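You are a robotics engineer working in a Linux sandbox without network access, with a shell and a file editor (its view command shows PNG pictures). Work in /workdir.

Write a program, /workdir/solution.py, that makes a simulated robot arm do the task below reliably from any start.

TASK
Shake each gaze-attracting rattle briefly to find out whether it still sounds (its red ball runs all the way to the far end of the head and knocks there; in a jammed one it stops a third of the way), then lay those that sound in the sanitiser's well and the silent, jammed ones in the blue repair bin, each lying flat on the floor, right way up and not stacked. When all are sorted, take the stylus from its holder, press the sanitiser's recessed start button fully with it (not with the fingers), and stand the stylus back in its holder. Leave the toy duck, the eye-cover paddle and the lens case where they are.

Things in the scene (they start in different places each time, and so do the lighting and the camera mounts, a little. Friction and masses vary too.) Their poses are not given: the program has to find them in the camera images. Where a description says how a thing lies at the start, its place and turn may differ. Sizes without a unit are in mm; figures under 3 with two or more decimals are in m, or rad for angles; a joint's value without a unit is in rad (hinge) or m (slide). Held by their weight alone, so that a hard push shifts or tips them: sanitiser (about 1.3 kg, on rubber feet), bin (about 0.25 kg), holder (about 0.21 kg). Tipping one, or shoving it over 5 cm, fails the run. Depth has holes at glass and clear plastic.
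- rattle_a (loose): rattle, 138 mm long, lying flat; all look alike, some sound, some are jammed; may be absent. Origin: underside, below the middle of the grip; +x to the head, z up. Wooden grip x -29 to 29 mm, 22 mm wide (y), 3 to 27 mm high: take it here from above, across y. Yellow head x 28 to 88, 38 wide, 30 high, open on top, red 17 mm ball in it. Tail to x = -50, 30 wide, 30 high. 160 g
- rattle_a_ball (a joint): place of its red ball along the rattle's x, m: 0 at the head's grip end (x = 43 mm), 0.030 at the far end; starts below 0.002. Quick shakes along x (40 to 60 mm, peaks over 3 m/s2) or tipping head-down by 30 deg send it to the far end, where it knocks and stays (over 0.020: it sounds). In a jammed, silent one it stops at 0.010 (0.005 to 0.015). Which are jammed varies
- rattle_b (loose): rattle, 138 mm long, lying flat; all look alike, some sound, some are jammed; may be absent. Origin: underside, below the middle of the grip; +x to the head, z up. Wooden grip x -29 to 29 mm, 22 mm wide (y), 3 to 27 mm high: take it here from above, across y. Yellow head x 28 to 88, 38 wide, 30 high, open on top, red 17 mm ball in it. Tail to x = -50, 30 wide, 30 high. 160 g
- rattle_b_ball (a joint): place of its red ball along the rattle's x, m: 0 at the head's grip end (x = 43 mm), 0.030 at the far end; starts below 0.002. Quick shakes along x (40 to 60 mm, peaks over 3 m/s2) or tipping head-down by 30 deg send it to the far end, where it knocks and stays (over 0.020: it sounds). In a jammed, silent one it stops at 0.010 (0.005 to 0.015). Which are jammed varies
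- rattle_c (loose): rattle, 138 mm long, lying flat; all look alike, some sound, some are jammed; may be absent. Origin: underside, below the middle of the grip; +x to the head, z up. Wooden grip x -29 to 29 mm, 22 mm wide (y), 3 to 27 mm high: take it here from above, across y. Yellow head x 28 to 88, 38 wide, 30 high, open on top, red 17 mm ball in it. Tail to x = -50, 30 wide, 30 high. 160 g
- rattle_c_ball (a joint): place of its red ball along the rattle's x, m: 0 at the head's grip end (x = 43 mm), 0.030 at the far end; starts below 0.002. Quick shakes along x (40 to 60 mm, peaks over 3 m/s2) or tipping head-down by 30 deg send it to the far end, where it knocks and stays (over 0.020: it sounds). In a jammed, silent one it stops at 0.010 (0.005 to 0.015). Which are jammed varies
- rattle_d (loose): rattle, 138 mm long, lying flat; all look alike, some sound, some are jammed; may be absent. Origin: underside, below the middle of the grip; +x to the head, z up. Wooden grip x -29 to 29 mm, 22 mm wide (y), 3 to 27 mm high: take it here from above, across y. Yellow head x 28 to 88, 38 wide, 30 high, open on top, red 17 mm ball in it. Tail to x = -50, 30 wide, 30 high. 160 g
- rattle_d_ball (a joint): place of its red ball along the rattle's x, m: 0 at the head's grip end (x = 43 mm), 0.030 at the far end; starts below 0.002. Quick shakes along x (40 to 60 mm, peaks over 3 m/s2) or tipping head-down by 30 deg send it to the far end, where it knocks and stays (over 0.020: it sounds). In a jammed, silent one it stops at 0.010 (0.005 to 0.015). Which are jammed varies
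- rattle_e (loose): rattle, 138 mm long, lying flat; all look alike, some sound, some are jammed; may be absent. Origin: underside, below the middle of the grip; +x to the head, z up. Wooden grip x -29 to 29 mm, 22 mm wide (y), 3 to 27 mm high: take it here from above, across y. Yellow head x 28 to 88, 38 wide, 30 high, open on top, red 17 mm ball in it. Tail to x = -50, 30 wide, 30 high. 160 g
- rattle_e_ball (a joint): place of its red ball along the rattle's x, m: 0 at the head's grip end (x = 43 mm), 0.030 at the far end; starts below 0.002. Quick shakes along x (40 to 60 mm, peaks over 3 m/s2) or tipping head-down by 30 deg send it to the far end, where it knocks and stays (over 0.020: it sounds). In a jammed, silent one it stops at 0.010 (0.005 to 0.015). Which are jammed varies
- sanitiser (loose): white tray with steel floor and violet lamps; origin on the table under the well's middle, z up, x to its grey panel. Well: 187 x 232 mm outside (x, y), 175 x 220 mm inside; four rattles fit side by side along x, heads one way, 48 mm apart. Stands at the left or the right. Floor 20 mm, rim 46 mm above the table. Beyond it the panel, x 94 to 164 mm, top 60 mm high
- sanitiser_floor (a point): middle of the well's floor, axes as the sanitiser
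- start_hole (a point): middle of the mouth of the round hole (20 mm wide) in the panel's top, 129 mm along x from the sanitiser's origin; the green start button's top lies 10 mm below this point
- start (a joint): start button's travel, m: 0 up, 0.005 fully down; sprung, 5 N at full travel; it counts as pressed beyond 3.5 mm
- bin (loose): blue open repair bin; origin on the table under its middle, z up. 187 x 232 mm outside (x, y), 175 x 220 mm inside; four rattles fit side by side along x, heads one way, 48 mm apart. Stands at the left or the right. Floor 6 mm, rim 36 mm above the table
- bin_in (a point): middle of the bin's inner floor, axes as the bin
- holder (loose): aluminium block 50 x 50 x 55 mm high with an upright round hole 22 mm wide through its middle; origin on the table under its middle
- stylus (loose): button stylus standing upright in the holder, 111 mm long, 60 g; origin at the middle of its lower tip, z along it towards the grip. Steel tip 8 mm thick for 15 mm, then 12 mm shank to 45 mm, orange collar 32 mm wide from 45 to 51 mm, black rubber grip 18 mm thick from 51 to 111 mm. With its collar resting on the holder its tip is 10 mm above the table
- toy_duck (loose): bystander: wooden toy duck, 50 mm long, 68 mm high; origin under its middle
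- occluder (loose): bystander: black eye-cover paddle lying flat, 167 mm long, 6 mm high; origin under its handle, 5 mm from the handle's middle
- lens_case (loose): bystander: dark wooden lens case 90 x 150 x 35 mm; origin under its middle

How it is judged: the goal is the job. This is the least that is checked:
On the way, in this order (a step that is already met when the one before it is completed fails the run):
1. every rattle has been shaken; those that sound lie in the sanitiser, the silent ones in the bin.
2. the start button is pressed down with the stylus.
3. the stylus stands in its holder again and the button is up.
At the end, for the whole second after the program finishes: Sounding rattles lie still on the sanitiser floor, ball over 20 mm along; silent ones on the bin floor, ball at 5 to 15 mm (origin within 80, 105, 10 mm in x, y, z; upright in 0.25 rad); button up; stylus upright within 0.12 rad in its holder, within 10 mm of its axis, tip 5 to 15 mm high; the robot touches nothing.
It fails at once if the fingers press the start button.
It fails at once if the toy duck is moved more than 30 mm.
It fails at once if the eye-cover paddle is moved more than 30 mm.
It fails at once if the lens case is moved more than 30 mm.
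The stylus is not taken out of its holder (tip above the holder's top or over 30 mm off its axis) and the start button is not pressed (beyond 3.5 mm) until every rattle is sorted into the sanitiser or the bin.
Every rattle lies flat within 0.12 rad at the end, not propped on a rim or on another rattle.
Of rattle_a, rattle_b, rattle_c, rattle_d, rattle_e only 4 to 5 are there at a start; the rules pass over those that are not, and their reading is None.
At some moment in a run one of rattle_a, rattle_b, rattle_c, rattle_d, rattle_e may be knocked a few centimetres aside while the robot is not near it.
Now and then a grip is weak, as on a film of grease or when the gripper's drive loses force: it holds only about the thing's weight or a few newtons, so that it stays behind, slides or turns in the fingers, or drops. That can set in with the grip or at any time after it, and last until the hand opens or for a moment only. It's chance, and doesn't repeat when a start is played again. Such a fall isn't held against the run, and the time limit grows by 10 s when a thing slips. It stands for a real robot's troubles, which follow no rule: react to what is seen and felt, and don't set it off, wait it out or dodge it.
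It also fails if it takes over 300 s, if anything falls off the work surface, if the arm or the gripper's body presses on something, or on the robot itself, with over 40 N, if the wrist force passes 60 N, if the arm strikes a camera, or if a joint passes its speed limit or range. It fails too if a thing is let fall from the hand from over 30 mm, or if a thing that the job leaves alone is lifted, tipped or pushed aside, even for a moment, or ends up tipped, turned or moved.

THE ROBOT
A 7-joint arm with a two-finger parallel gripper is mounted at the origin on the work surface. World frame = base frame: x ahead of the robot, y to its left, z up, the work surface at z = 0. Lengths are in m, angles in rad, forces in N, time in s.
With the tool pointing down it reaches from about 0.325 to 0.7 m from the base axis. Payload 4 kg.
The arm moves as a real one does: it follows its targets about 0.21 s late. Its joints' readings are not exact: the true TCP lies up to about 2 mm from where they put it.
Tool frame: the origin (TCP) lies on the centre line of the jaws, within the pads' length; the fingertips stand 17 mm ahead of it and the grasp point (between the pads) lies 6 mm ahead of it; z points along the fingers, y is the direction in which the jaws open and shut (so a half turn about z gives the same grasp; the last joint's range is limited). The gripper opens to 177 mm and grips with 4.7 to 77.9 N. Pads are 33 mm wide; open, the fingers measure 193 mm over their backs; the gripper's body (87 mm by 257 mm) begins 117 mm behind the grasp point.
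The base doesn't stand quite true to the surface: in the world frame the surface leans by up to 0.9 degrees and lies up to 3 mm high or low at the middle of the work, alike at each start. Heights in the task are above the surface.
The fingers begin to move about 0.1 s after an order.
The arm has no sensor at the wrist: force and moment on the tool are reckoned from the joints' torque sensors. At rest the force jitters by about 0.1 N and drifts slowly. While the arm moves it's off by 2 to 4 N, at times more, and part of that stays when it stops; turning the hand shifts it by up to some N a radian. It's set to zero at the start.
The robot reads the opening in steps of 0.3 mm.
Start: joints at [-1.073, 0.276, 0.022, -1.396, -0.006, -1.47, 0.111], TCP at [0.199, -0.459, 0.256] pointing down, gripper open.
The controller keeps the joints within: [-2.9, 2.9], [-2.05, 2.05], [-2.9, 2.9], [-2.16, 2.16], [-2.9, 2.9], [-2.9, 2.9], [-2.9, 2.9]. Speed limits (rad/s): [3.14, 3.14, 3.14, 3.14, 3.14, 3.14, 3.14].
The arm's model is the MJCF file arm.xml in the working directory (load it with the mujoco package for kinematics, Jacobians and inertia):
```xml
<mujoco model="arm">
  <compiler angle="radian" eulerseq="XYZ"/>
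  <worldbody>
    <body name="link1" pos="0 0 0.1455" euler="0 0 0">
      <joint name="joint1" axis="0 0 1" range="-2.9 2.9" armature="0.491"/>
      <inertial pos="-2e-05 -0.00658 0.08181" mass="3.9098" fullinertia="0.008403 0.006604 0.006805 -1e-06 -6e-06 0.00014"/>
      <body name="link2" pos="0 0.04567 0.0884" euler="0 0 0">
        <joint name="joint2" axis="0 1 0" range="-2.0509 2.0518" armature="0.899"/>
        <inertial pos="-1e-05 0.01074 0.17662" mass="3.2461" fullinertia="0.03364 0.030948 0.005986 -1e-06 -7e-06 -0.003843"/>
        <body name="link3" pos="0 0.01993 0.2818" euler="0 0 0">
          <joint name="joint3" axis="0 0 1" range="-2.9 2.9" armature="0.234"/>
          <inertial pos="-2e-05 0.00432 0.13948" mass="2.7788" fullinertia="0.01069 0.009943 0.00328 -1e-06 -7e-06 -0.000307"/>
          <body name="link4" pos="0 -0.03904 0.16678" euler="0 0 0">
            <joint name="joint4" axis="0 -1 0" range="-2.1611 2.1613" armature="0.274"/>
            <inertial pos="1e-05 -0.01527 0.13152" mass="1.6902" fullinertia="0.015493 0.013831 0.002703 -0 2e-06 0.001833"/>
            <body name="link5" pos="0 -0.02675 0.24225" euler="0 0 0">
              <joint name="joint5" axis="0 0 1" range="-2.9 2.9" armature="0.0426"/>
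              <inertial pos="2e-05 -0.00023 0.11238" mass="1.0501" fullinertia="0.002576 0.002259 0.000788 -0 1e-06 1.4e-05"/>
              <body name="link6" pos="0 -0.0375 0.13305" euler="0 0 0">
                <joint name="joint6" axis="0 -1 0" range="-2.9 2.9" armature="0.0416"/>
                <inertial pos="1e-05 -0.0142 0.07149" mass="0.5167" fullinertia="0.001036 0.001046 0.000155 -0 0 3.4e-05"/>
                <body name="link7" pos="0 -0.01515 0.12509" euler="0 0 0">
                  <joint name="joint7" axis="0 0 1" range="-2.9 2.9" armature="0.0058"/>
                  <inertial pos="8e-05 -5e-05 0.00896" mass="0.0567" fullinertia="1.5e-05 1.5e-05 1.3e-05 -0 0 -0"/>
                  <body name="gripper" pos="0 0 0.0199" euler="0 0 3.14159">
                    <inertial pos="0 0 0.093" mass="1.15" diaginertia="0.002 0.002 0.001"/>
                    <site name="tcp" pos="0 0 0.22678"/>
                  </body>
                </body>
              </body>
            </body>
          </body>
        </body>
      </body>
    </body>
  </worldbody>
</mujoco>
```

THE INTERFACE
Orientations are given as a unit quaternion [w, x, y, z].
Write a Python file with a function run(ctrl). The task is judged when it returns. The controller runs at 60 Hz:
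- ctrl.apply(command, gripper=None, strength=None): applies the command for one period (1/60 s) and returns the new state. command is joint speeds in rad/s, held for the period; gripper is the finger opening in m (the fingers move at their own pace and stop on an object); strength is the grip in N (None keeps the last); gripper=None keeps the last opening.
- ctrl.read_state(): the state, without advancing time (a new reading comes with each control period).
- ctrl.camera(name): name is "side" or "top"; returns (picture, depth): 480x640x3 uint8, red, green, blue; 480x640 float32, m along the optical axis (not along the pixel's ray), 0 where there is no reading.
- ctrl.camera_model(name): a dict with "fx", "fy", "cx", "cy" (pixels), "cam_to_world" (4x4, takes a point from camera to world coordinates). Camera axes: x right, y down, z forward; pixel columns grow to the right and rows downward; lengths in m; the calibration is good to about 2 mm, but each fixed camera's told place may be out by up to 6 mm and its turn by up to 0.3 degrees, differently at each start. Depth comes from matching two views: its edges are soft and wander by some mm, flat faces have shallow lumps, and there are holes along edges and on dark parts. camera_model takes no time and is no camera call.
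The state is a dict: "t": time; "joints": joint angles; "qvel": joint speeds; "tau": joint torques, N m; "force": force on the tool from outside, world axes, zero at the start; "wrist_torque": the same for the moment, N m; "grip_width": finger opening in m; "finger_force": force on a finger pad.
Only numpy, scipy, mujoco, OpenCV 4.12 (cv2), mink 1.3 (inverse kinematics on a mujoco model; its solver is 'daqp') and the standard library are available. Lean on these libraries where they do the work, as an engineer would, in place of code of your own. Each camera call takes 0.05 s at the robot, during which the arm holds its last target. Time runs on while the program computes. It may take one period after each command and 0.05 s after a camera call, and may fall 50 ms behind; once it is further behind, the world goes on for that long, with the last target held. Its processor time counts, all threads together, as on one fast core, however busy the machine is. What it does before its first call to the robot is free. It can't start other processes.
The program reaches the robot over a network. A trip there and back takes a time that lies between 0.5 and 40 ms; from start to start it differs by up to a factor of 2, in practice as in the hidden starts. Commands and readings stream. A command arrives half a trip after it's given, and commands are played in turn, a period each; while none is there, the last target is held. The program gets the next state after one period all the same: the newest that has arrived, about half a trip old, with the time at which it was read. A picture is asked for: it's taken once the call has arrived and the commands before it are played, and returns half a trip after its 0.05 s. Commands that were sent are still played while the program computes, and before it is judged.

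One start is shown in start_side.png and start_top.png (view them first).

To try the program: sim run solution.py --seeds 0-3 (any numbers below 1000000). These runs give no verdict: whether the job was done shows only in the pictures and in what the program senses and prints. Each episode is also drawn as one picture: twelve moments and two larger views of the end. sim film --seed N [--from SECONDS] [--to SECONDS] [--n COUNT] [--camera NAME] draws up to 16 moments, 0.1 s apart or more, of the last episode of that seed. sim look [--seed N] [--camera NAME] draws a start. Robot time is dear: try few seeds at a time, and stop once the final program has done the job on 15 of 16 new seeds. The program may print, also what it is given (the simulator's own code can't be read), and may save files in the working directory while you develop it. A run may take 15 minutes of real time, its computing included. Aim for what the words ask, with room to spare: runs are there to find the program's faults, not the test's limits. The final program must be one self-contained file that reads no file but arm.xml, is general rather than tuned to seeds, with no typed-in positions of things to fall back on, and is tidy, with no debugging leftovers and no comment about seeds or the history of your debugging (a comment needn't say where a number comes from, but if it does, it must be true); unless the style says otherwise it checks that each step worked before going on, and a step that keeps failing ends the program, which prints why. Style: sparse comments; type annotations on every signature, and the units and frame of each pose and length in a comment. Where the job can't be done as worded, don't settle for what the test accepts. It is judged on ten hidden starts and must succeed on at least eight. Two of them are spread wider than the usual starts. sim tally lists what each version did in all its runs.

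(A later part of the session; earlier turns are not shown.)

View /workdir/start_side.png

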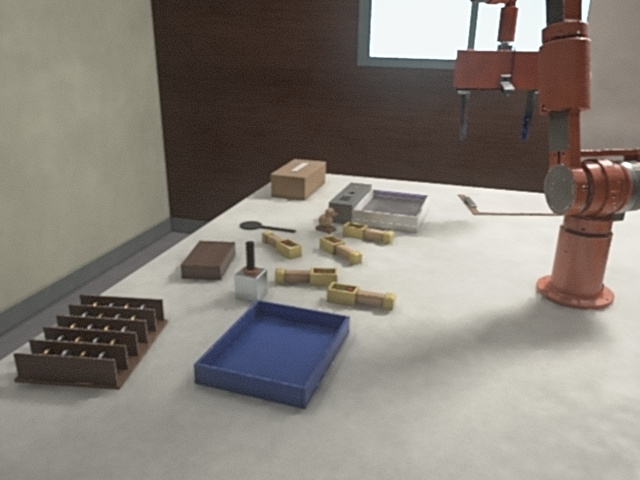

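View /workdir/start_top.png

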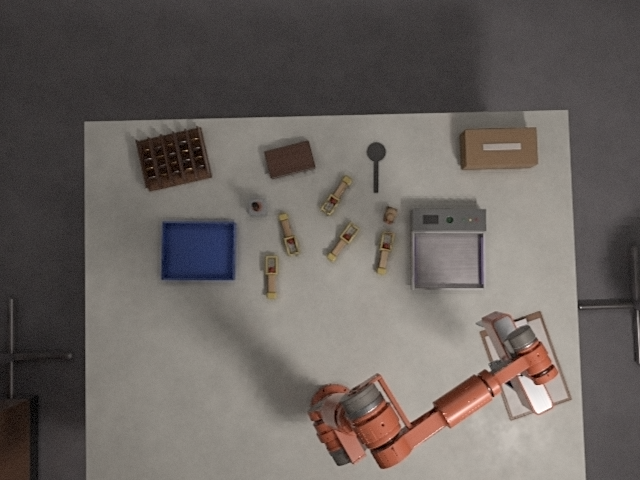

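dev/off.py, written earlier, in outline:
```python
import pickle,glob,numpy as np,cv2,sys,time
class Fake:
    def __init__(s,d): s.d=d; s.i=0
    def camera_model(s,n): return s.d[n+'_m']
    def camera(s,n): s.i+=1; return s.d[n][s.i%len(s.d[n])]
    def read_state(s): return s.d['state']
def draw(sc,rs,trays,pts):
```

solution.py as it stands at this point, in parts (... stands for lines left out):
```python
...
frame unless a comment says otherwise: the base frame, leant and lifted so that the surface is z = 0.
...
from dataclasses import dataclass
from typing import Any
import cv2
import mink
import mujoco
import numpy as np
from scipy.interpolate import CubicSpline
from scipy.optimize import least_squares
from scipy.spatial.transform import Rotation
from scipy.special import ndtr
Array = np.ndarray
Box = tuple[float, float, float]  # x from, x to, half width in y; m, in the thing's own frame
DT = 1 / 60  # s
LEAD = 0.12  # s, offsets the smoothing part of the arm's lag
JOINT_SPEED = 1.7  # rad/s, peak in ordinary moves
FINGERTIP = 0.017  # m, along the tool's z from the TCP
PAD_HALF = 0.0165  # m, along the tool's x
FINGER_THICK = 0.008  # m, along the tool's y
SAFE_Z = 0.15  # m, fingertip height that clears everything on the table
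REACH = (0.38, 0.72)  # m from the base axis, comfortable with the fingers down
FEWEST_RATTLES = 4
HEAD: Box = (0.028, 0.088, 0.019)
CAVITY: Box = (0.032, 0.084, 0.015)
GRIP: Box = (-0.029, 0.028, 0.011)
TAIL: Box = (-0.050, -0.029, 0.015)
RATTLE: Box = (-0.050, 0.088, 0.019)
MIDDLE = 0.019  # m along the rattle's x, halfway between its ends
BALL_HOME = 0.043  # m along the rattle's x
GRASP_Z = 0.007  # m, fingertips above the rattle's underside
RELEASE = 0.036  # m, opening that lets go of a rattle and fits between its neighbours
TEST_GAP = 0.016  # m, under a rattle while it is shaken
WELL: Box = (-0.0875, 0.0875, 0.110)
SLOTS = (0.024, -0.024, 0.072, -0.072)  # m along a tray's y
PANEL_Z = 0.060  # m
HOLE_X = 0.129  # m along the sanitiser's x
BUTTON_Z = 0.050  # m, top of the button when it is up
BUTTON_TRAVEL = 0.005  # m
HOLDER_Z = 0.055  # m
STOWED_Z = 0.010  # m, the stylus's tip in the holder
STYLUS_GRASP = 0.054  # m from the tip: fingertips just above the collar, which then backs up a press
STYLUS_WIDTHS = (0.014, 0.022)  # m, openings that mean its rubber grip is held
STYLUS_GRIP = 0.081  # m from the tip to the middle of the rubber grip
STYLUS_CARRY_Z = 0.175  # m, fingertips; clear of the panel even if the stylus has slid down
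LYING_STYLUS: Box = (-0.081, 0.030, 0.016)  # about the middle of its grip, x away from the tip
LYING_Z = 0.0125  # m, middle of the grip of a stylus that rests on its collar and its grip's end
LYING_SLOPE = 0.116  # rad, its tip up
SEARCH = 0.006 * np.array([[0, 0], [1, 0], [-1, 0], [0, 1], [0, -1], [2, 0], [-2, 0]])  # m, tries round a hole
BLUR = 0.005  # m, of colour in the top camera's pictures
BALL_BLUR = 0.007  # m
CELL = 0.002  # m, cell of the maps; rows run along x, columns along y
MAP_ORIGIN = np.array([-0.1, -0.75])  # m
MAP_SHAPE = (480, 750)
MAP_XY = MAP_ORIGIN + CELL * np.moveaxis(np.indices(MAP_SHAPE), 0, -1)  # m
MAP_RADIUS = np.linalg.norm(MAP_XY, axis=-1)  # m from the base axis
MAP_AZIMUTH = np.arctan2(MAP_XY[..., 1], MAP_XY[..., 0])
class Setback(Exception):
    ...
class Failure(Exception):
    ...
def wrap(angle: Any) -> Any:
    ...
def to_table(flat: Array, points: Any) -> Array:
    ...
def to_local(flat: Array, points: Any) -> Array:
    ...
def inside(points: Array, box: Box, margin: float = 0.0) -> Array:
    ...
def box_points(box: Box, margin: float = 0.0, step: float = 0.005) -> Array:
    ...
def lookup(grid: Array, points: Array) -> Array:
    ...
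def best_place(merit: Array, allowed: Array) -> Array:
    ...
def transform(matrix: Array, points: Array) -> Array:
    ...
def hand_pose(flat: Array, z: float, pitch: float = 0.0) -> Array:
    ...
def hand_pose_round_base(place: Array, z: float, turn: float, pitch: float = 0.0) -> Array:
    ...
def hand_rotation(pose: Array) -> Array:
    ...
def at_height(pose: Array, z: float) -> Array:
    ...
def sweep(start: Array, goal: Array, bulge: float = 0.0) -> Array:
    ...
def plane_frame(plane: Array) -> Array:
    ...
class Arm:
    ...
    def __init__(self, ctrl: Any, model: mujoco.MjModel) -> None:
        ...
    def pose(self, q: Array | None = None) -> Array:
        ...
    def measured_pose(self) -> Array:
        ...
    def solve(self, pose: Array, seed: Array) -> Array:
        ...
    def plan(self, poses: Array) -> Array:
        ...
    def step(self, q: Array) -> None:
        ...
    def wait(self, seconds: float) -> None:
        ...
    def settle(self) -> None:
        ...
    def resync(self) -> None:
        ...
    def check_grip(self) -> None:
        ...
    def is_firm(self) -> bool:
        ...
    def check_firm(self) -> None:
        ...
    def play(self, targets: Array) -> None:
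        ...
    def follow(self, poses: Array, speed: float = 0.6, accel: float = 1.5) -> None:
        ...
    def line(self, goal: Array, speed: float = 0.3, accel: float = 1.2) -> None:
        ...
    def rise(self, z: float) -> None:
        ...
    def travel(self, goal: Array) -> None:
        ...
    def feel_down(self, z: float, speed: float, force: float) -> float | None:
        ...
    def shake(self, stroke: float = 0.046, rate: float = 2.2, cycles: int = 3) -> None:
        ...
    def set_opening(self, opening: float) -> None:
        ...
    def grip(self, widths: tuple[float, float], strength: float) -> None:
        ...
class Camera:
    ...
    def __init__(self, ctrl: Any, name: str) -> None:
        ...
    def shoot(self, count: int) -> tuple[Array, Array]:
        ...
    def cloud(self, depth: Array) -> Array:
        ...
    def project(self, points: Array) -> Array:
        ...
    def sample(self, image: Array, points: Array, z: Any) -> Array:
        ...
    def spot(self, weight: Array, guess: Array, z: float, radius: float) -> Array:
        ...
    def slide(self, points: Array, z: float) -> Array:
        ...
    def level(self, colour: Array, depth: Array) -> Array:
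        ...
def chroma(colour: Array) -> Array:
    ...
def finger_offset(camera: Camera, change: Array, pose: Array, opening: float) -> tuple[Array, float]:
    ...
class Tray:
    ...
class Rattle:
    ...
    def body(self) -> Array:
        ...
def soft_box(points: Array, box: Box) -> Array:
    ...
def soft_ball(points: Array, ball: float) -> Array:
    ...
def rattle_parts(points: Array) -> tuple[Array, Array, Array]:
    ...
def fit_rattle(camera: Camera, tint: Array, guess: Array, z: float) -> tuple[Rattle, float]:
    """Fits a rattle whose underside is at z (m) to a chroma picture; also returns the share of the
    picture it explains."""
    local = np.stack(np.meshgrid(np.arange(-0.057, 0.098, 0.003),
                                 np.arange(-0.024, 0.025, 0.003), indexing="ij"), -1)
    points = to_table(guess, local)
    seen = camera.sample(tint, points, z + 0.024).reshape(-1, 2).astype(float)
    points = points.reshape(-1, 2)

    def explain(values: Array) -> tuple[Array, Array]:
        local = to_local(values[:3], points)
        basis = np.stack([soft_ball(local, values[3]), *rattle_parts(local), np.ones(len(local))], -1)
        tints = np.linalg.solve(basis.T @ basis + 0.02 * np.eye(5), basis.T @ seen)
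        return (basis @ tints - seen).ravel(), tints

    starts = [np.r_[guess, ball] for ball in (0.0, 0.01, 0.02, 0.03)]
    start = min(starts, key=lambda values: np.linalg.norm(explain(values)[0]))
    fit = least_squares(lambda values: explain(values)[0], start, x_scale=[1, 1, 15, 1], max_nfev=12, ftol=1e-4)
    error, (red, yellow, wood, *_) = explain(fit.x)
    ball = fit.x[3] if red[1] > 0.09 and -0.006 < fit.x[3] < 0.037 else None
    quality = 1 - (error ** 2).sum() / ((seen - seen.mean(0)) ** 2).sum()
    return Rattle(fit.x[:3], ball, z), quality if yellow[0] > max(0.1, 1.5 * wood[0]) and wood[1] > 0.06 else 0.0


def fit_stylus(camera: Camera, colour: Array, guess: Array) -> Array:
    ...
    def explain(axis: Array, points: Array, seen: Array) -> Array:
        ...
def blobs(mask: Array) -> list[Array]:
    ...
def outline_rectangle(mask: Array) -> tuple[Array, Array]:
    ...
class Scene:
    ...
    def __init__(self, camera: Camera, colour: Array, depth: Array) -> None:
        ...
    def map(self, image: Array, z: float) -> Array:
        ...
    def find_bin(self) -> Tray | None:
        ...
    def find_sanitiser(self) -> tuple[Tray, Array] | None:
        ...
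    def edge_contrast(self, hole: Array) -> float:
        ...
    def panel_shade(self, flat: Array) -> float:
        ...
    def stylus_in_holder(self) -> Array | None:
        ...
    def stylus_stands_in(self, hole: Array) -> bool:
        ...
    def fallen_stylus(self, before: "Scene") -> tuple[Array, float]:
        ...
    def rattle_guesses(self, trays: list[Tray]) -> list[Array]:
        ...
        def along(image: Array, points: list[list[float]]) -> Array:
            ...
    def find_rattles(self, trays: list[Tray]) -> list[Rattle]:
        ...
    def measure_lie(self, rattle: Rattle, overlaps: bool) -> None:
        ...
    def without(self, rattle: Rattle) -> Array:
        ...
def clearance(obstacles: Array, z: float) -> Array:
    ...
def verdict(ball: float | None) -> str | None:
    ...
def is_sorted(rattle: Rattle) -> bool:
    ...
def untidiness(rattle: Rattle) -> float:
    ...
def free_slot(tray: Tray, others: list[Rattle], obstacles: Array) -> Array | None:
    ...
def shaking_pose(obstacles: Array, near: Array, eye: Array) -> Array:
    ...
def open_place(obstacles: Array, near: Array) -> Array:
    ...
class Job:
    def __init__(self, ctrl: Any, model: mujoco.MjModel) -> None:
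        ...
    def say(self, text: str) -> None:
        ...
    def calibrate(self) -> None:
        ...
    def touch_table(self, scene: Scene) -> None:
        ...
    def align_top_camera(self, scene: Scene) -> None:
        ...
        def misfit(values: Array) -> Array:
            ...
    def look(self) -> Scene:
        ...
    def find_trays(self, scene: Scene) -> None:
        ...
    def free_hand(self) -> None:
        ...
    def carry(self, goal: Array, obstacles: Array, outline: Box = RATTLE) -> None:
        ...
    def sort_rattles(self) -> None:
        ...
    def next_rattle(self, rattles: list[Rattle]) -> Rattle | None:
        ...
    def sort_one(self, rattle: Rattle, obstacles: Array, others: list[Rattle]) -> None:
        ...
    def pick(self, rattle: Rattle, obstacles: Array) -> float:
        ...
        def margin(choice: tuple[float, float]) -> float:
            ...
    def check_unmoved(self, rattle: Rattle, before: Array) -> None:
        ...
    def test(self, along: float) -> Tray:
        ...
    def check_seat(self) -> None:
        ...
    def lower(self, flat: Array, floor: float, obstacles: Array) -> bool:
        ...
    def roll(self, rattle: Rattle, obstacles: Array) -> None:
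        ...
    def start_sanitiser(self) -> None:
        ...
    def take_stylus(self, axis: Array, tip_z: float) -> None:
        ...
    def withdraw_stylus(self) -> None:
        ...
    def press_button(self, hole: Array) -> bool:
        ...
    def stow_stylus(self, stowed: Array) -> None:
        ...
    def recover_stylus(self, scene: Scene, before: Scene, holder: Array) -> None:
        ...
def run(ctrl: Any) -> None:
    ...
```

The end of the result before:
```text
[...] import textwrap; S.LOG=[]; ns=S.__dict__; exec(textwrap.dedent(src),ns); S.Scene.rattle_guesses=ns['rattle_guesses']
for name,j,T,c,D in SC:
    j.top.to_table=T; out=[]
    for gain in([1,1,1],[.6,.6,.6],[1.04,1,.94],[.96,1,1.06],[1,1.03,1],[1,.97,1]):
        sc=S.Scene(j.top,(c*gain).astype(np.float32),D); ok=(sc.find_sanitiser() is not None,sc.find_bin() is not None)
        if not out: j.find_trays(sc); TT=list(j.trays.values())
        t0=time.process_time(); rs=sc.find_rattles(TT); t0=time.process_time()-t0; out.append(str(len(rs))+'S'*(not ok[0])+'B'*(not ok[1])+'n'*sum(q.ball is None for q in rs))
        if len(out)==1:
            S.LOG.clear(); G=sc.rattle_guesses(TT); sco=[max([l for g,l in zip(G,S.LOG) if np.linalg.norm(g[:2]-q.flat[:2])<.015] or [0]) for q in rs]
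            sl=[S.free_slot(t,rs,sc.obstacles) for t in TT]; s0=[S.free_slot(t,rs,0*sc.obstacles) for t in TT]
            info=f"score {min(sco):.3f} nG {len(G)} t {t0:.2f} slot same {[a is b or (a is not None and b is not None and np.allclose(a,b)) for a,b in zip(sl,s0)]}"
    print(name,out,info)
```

```bash
cd /workdir && sed -i 's/quality if yellow\[0\] > max(0.1, 1.5 \* wood\[0\]) and wood\[1\] > 0.06 else 0.0/quality if yellow[0] > max(0.07, 1.5 * wood[0]) and wood[1] > 0.025 else 0.0/' solution.py && grep -n "quality if" solution.py && time python dev/t4.py
```

```text
515:    return Rattle(fit.x[:3], ball, z), quality if yellow[0] > max(0.07, 1.5 * wood[0]) and wood[1] > 0.025 else 0.0
cap0_9 ['4', '4', '4', '4', '4', '4'] score 0.124 nG 18 t 1.11 slot same [True, True]
cap10_ ['5', '5', '5', '5', '5', '5'] score 0.125 nG 18 t 1.16 slot same [True, True]
cap11_ ['4', '4', '4', '4', '4', '4'] score 0.139 nG 18 t 1.31 slot same [True, True]
cap12_ ['4', '4', '4', '4', '5n', '4'] score 0.119 nG 18 t 1.55 slot same [True, True]
cap13_ ['4', '4', '4', '4', '4', '4'] score 0.097 nG 15 t 0.68 slot same [True, True]
cap14_ ['4', '4', '4', '4', '4', '4'] score 0.116 nG 18 t 0.85 slot same [True, True]
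cap15_ ['4', '4', '4', '4', '4', '4'] score 0.126 nG 18 t 1.16 slot same [True, True]
cap16_ ['4', '4', '4', '4', '4', '4'] score 0.113 nG 17 t 1.37 slot same [True, True]
cap17_ ['4', '4', '4', '4', '4', '2'] score 0.091 nG 18 t 1.06 slot same [True, True]
cap18_ ['4', '4', '4', '4', '4', '4'] score 0.088 nG 18 t 0.85 slot same [True, True]
cap19_ ['5', '5', '5', '5', '5', '5'] score 0.149 nG 18 t 1.31 slot same [True, True]
cap1_9 ['4', '4', '4', '4', '4', '4'] score 0.146 nG 16 t 0.87 slot same [True, True]
cap20_ ['5', '5', '5', '5', '5', '5'] score 0.150 nG 18 t 1.37 slot same [True, True]
cap21_ ['5', '5', '5', '5', '5', '5'] score 0.116 nG 18 t 1.15 slot same [True, True]
cap2_9 ['4', '4', '4', '4', '4', '4'] score 0.101 nG 18 t 1.27 slot same [True, True]
cap3_9 ['4', '4', '4', '4', '4', '4'] score 0.148 nG 18 t 1.44 slot same [True, True]
cap4_2 ['4', '4', '4', '4', '4', '4'] score 0.107 nG 18 t 1.33 slot same [True, True]
cap5_2 ['4', '4', '4', '4', '4', '4'] score 0.098 nG 18 t 0.93 slot same [True, True]
cap6_7 ['4', '4', '4', '4', '4', '4'] score 0.122 nG 18 t 1.33 slot same [True, True]
cap7_7 ['4', '4', '4', '4', '4', '4'] score 0.106 nG 18 t 1.05 slot same [True, True]
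cap8_7 ['5', '5', '5', '5', '5', '5'] score 0.133 nG 18 t 1.20 slot same [True, True]
cap9_7 ['5', '5', '5', '5S', '5', '5'] score 0.129 nG 18 t 1.12 slot same [True, True]
r4847@24 ['4', '4', '4', '4', '4', '4'] score 0.100 nG 18 t 0.75 slot same [True, True]
r4847@41 ['4', '4', '4', '4', '4', '4'] score 0.103 nG 18 t 0.99 slot same [True, True]
r4847@59 ['4', '4', '4', '4n', '4n', '4'] score 0.107 nG 18 t 1.36 slot same [True, True]
r4847@73 ['4', '4', '4', '4', '4', '3'] score 0.080 nG 18 t 1.26 slot same [True, True]
r4847@89 ['4', '4', '4', '4', '4', '4'] score 0.108 nG 17 t 0.71 slot same [True, True]
r4847@99 ['4', '4', '4', '4', '4', '4'] score 0.108 nG 18 t 0.78 slot same [True, True]
r4847@119 ['4', '4', '4', '4', '4', '4'] score 0.106 nG 18 t 1.04 slot same [True, True]
r4847@138 ['4', '4', '4', '4', '4', '4'] score 0.119 nG 18 t 0.73 slot same [True, True]
r4847@141 ['4', '4', '4', '4', '4', '4'] score 0.120 nG 18 t 0.73 slot same [True, True]
r4847@158 ['4S', '4Sn', '4S', '4S', '3S', '4Sn'] score 0.108 nG 18 t 0.81 slot same [True, True]
r4847@175 ['4', '4', '4', '4', '4', '4'] score 0.125 nG 18 t 1.08 slot same [True, True]
r4847@193 ['4', '4', '4', '4', '4', '4'] score 0.124 nG 18 t 1.28 slot same [True, True]
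r4847@196 ['4', '4', '4', '4', '4', '4'] score 0.123 nG 18 t 1.08 slot same [True, True]
r4528@22 ['5', '5', '5', '5', '5', '5'] score 0.075 nG 18 t 1.31 slot same [True, True]
r4528@42 ['5', '5', '5', '5', '5', '5'] score 0.075 nG 18 t 0.96 slot same [True, True]
r1817@23 ['4', '4', '4', '4', '4', '4'] score 0.122 nG 18 t 0.83 slot same [True, True]
r1817@44 ['4', '4', '4', '4', '4', '4'] score 0.122 nG 18 t 0.81 slot same [True, True]
r1817@58 ['4', '4', '4', '4', '4', '4'] score 0.115 nG 18 t 0.64 slot same [True, True]
r1817@76 ['4', '4', '4', '4', '4', '4'] score 0.117 nG 18 t 0.70 slot same [True, True]
r1817@84 ['4', '4', '4', '4', '4', '4'] score 0.115 nG 18 t 1.19 slot same [True, True]
r1817@102 ['4', '4', '4', '4', '4', '4'] score 0.117 nG 18 t 1.26 slot same [True, True]
r1817@125 ['4', '4', '4', '4', '4', '4'] score 0.107 nG 18 t 0.73 slot same [True, True]
r1817@142 ['4', '4', '4', '4', '4', '4'] score 0.121 nG 18 t 0.74 slot same [True, True]
r1817@163 ['4', '4', '4', '4', '4', '4'] score 0.128 nG 18 t 0.72 slot same [True, True]
r1817@166 ['4', '4', '4', '4', '4', '4'] score 0.129 nG 18 t 0.75 slot same [True, True]
r1817@190 ['4', '4', '4', '4', '4', '4'] score 0.130 nG 18 t 0.80 slot same [True, True]
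r1817@193 ['4', '4', '4', '4', '4', '4'] score 0.127 nG 18 t 0.88 slot same [True, True]
r5070@21 ['4', '4', '4', '4', '4', '4'] score 0.098 nG 18 t 0.83 slot same [True, True]
r5070@33 ['3', '3', '3', '3', '3', '3'] score 0.098 nG 14 t 0.54 slot same [True, True]
r5070@38 ['4', '4', '4', '4', '4', '4'] score 0.095 nG 18 t 1.11 slot same [True, True]

real	6m46.677s
user	6m15.553s
sys	0m38.758s
```

```bash
cd /workdir && sed -i 's/and wood\[1\] > 0.025 else/and wood[1] > 0.04 else/' solution.py && md5sum solution.py && sim run solution.py --seeds 204,206 2>&1 | tail -70
```

```text
ef47640a23e0ac3f0de909645d9b8192  solution.py
seed 204: ran (133.54 s, 3.46 s of it while the program computed)
  peaks (forces smoothed over 0.04 s; joint_speed as a share of its limit): {'wrist_N': 17.62, 'joint_speed': 0.65}
  printed:
      19.4 s  top camera corrected by -5.8, +5.6 mm
      34.2 s  shaken: the ball is 30.2 mm along
      54.5 s  shaken: the ball is 30.8 mm along
      72.1 s  shaken: the ball is 8.7 mm along
      93.6 s  shaken: the ball is 9.5 mm along
     102.5 s  all 4 rattles lie sorted
     118.5 s  button pressed, hard stop +0.4 mm from where expected
     131.5 s  all 4 rattles lie sorted
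     131.5 s  done: the rattles are sorted, the button was pressed and the stylus is back
seed 206: ran (275.39 s, 6.54 s of it while the program computed)
  peaks (forces smoothed over 0.04 s; joint_speed as a share of its limit): {'wrist_N': 23.19, 'joint_speed': 0.66}
  printed:
      19.3 s  top camera corrected by +1.2, -0.9 mm
      34.5 s  shaken: the ball is 9.0 mm along
      53.9 s  shaken: the ball is 30.2 mm along
      71.4 s  shaken: the ball is 9.4 mm along
      92.8 s  shaken: the ball is 30.4 mm along
     101.0 s  a rattle is not right way up
     124.9 s  a rattle is not right way up
     150.4 s  a rattle is not right way up
     175.6 s  a rattle is not right way up
     214.0 s  shaken: the ball is 8.2 mm along
     234.7 s  shaken: the ball is 30.3 mm along
     243.1 s  all 5 rattles lie sorted
     259.7 s  button pressed, hard stop +0.5 mm from where expected
     273.1 s  all 5 rattles lie sorted
     273.1 s  done: the rattles are sorted, the button was pressed and the stylus is back
seed 204 drawn, picture: /workdir/pics/film_53_204.png
seed 206 drawn, picture: /workdir/pics/film_53_206.png
2 run
```

```bash
cd /workdir && cat dev/rec.py dev/rp.py; sim film --seed 206 --from 95 --to 215 --n 8 --camera top
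```

View /workdir/pics/film_53_206.png

```text
import sys,pickle,numpy as np,os
sys.path.insert(0,'/workdir'); import solution as S
def run(ctrl):
    log=[];shots=[]
    tag='%04d'%int(abs(ctrl.camera_model('top')['cam_to_world'][0,3])*1e6%1e4); print('tag',tag)
    class P:
        read_state=staticmethod(ctrl.read_state); camera=staticmethod(ctrl.camera); camera_model=staticmethod(ctrl.camera_model)
        @staticmethod
        def apply(c,gripper=None,strength=None):
            s=ctrl.apply(c,gripper=gripper,strength=strength); log.append((s,J[0].arm.q))
            if s['t']>46: raise RuntimeError('long')
            return s
    J=[]; oi=S.Job.__init__; osh=S.Camera.shoot
    def init(self,*a): J.append(self); oi(self,*a)
    def shoot(self,n):
        c,d=osh(self,n); shots.append(dict(n=self.name,s=J[0].arm.state,c=(c*self.white).round().astype(np.uint8),d=(d*1e4).clip(0,65000).astype(np.uint16),T=self.to_table.copy(),w=self.white,B=J[0].arm.table_to_base.copy())); return c,d
    S.Job.__init__=init; S.Camera.shoot=shoot
    try: S.run(P)
    finally:
        os.makedirs(f'data/r{tag}',exist_ok=True)
        pickle.dump(dict(log=log,m={n:ctrl.camera_model(n) for n in('top','side')},B=J[0].arm.table_to_base,N=len(shots)),open(f'data/r{tag}/log.pkl','wb'))
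        for i,x in enumerate(shots): pickle.dump(x,open(f'data/r{tag}/{i}.pkl','wb'))
import pickle,numpy as np,cv2,sys,mujoco
sys.path[:0]=['.','dev']; import solution as S
from plot import plot
from off import draw
np.set_printoptions(precision=4,suppress=True,linewidth=200)
class Run:
    def __init__(s,tag):
        s.tag=tag; s.d=pickle.load(open(f'data/r{tag}/log.pkl','rb')); s.L=s.d['log']; s.N=s.d['N']
        s.job=S.Job(s,mujoco.MjModel.from_xml_path('arm.xml')); s.job.arm.table_to_base=s.d['B']
    def camera_model(s,n): return s.d['m'][n]
    def read_state(s): return s.L[0][0]
    def shot(s,i):
        x=pickle.load(open(f'data/r{s.tag}/{i}.pkl','rb')); cam=getattr(s.job,x['n']); cam.to_table=x['T']; cam.white=x['w']
        x['col']=(x['c']/x['w']).astype(np.float32); x['dep']=x['d'].astype(np.float32)/1e4; x['cam']=cam; x['pose']=s.job.arm.pose(x['s']['joints']); x['t']=x['s']['t']; return x
    def looks(s):
        for i in range(2,s.N):
            x=s.shot(i)
            if x['n']=='top' and abs(np.arctan2(x['pose'][1],x['pose'][0]))>1.25: yield x,S.Scene(x['cam'],x['col'],x['dep'])
    def plot(s,a,b):
        L=[l for l in s.L if a<=l[0]['t']<=b]; t=[l[0]['t'] for l in L]; A=s.job.arm
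        P=np.array([A.pose(l[0]['joints']) for l in L]); C=np.array([A.pose(l[1]) for l in L]); g=lambda k:[l[0][k] for l in L]
        plot([('z',t,np.c_[P[:,2],C[:,2]]),('xy',t,np.c_[P[:,:2],C[:,:2]]-np.tile(P[:,:2].mean(0),2)),('F',t,g('force')),('w',t,np.minimum(g('grip_width'),.05)),('ff',t,g('finger_force'))],'pics/p.png'); return np.array(t),P
picture: /workdir/pics/part_2_206.png
```

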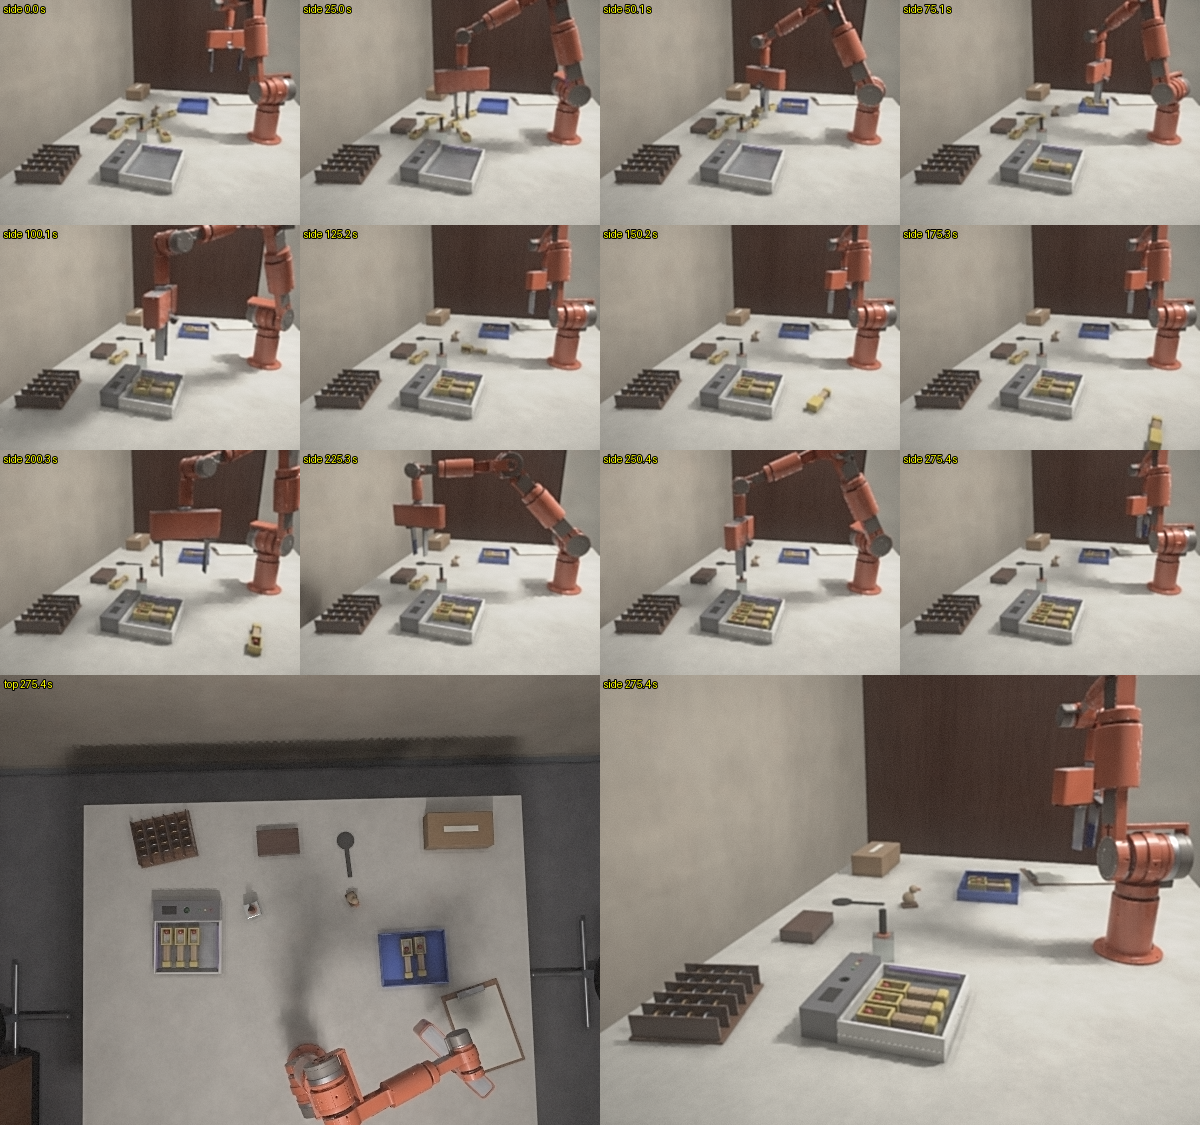

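```bash
cd /workdir && cat > dev/t6.py <<'E'
from rp import *
from off import Fake
import glob,inspect,time,textwrap
SC=[]
for f in sorted(glob.glob('data/cap*')):
    j=S.Job(Fake(pickle.load(open(f,'rb'))),mujoco.MjModel.from_xml_path('arm.xml')); c,D=j.top.shoot(4); j.top.level(c,D); SC.append((f[5:11],j,j.top.to_table,c/j.top.white,D))
for f in glob.glob('data/r*'):
    r=Run(f[6:])
    for x,sc in r.looks(): SC.append((f[5:]+'@%d'%x['t'],r.job,x['T'],x['col'],x['dep']))
src=inspect.getsource(S.fit_rattle).replace("    ball = fit","    LOG[tuple(fit.x[:3])]=(explain(fit.x)[1],fit.x[3])\n    ball = fit",1)
S.LOG={}; exec(src,S.__dict__)
for name,j,T,c,D in SC:
    j.top.to_table=T; sc=S.Scene(j.top,c.astype(np.float32),D); j.find_trays(sc); rs=sc.find_rattles(list(j.trays.values()))
    for q in rs:
        t,b=S.LOG[tuple(q.flat)] if tuple(q.flat) in S.LOG else (None,None)
        if t is None: continue
        print(f"{name:10s} {q.tray.name[:3] if q.tray else '---'} ball {b*1e3:5.1f} {'NONE' if q.ball is None else '    '} red {t[0,0]:5.2f} {t[0,1]:5.2f} yel {t[1,0]:5.2f} {t[1,1]:5.2f} wood {t[2,0]:5.2f} {t[2,1]:5.2f} cav {t[3,0]:5.2f} {t[3,1]:5.2f} bg {t[4,0]:5.2f} {t[4,1]:5.2f}")
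E
python dev/t6.py > /tmp/t6.txt; sort -k7,7n /tmp/t6.txt | awk '1' | (grep NONE; true); echo; grep -v NONE /tmp/t6.txt | sort -k7,7g | head -30; echo; grep -c . /tmp/t6.txt; grep r4528 /tmp/t6.txt
```

View /workdir/pics/part_2_206.png

```text

r4847@158  san ball  -4.9      red  0.22  0.14 yel  0.14  0.03 wood  0.02  0.11 cav  0.00 -0.03 bg -0.02  0.03
r4528@22   --- ball   1.4      red -0.16  0.17 yel  0.22  0.07 wood  0.01  0.07 cav  0.01  0.01 bg  0.01  0.01
r4528@42   --- ball   1.7      red -0.16  0.17 yel  0.22  0.07 wood  0.01  0.07 cav  0.01  0.01 bg  0.01  0.01
cap13_     --- ball   1.0      red -0.16  0.18 yel  0.25  0.08 wood -0.02  0.12 cav -0.01  0.02 bg  0.00  0.01
cap13_     --- ball   1.7      red -0.17  0.19 yel  0.24  0.09 wood -0.02  0.12 cav -0.00  0.02 bg  0.00  0.01
cap18_     --- ball   0.1      red -0.19  0.19 yel  0.23  0.08 wood  0.01  0.08 cav  0.01  0.01 bg  0.01  0.01
cap18_     --- ball   0.6      red -0.18  0.19 yel  0.25  0.09 wood  0.02  0.08 cav  0.01  0.02 bg  0.00  0.01
r4847@59   bin ball   8.3      red -0.29  0.19 yel  0.45  0.23 wood  0.15  0.17 cav  0.18  0.11 bg -0.15 -0.03
cap8_7     --- ball   1.6      red -0.18  0.20 yel  0.38  0.03 wood  0.02  0.11 cav  0.03  0.00 bg  0.01  0.00
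cap8_7     --- ball   2.0      red -0.19  0.20 yel  0.38  0.03 wood  0.04  0.09 cav  0.04  0.00 bg  0.01  0.01
r4847@59   bin ball   8.8      red -0.23  0.20 yel  0.37  0.22 wood  0.12  0.14 cav  0.14  0.10 bg -0.11 -0.02
cap8_7     --- ball   0.2      red -0.19  0.21 yel  0.38  0.03 wood  0.04  0.09 cav  0.04  0.00 bg  0.01  0.01
cap9_7     --- ball   1.9      red -0.21  0.21 yel  0.38  0.02 wood  0.01  0.09 cav  0.04  0.00 bg  0.01  0.01
r1817@44   bin ball   4.9      red -0.29  0.21 yel  0.46  0.17 wood  0.14  0.18 cav  0.17  0.08 bg -0.12 -0.03
r4528@22   --- ball   1.9      red -0.18  0.21 yel  0.21  0.07 wood  0.01  0.07 cav -0.01  0.01 bg  0.01  0.01
r4528@42   --- ball   0.4      red -0.20  0.21 yel  0.24  0.08 wood  0.01  0.08 cav  0.01  0.01 bg  0.01  0.01
r4528@42   --- ball   1.9      red -0.18  0.21 yel  0.21  0.07 wood  0.01  0.07 cav -0.01  0.01 bg  0.01  0.01
r4528@42   bin ball  10.2      red -0.20  0.21 yel  0.48  0.15 wood  0.19  0.12 cav  0.17  0.07 bg -0.18 -0.05
cap0_9     --- ball   0.6      red -0.21  0.22 yel  0.29  0.11 wood  0.01  0.14 cav  0.02  0.02 bg  0.01  0.01
cap8_7     --- ball   0.5      red -0.20  0.22 yel  0.38  0.03 wood  0.03  0.10 cav  0.04 -0.00 bg  0.00  0.01
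cap8_7     --- ball   1.5      red -0.20  0.22 yel  0.38  0.02 wood  0.02  0.10 cav  0.04  0.00 bg  0.01  0.01
cap9_7     --- ball   0.2      red -0.20  0.22 yel  0.36  0.03 wood  0.00  0.10 cav  0.03 -0.00 bg  0.01  0.01
cap9_7     --- ball   0.2      red -0.21  0.22 yel  0.38  0.02 wood  0.01  0.09 cav  0.04 -0.01 bg  0.01  0.01
cap9_7     --- ball   0.7      red -0.20  0.22 yel  0.36  0.02 wood  0.01  0.09 cav  0.03 -0.00 bg  0.01  0.01
r1817@125  --- ball   9.3      red -0.26  0.22 yel  0.28  0.12 wood  0.02  0.14 cav  0.03  0.04 bg  0.00  0.00
r1817@142  bin ball   9.9      red -0.23  0.22 yel  0.48  0.16 wood  0.14  0.18 cav  0.16  0.08 bg -0.13 -0.03
r1817@142  bin ball  10.8      red -0.24  0.22 yel  0.48  0.16 wood  0.15  0.17 cav  0.16  0.08 bg -0.13 -0.03
r1817@163  bin ball  10.4      red -0.24  0.22 yel  0.49  0.16 wood  0.16  0.17 cav  0.17  0.07 bg -0.13 -0.03
r1817@166  bin ball   9.9      red -0.23  0.22 yel  0.48  0.16 wood  0.14  0.18 cav  0.16  0.07 bg -0.13 -0.03
r1817@166  bin ball  10.8      red -0.24  0.22 yel  0.48  0.15 wood  0.15  0.17 cav  0.16  0.07 bg -0.13 -0.03

215
r4528@22   --- ball   0.8      red -0.24  0.25 yel  0.24  0.09 wood -0.00  0.09 cav  0.02  0.01 bg  0.02  0.01
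r4528@22   --- ball   2.1      red -0.25  0.26 yel  0.23  0.08 wood  0.01  0.07 cav  0.01  0.01 bg  0.01  0.01
r4528@22   --- ball   0.5      red -0.20  0.22 yel  0.24  0.08 wood  0.01  0.08 cav  0.01  0.01 bg  0.01  0.01
r4528@22   --- ball   1.9      red -0.18  0.21 yel  0.21  0.07 wood  0.01  0.07 cav -0.01  0.01 bg  0.01  0.01
r4528@22   --- ball   1.4      red -0.16  0.17 yel  0.22  0.07 wood  0.01  0.07 cav  0.01  0.01 bg  0.01  0.01
r4528@42   --- ball   0.6      red -0.25  0.26 yel  0.25  0.09 wood -0.00  0.09 cav  0.02  0.01 bg  0.02  0.01
r4528@42   --- ball   0.4      red -0.20  0.21 yel  0.24  0.08 wood  0.01  0.08 cav  0.01  0.01 bg  0.01  0.01
r4528@42   --- ball   1.9      red -0.18  0.21 yel  0.21  0.07 wood  0.01  0.07 cav -0.01  0.01 bg  0.01  0.01
r4528@42   --- ball   1.7      red -0.16  0.17 yel  0.22  0.07 wood  0.01  0.07 cav  0.01  0.01 bg  0.01  0.01
r4528@42   bin ball  10.2      red -0.20  0.21 yel  0.48  0.15 wood  0.19  0.12 cav  0.17  0.07 bg -0.18 -0.05
```

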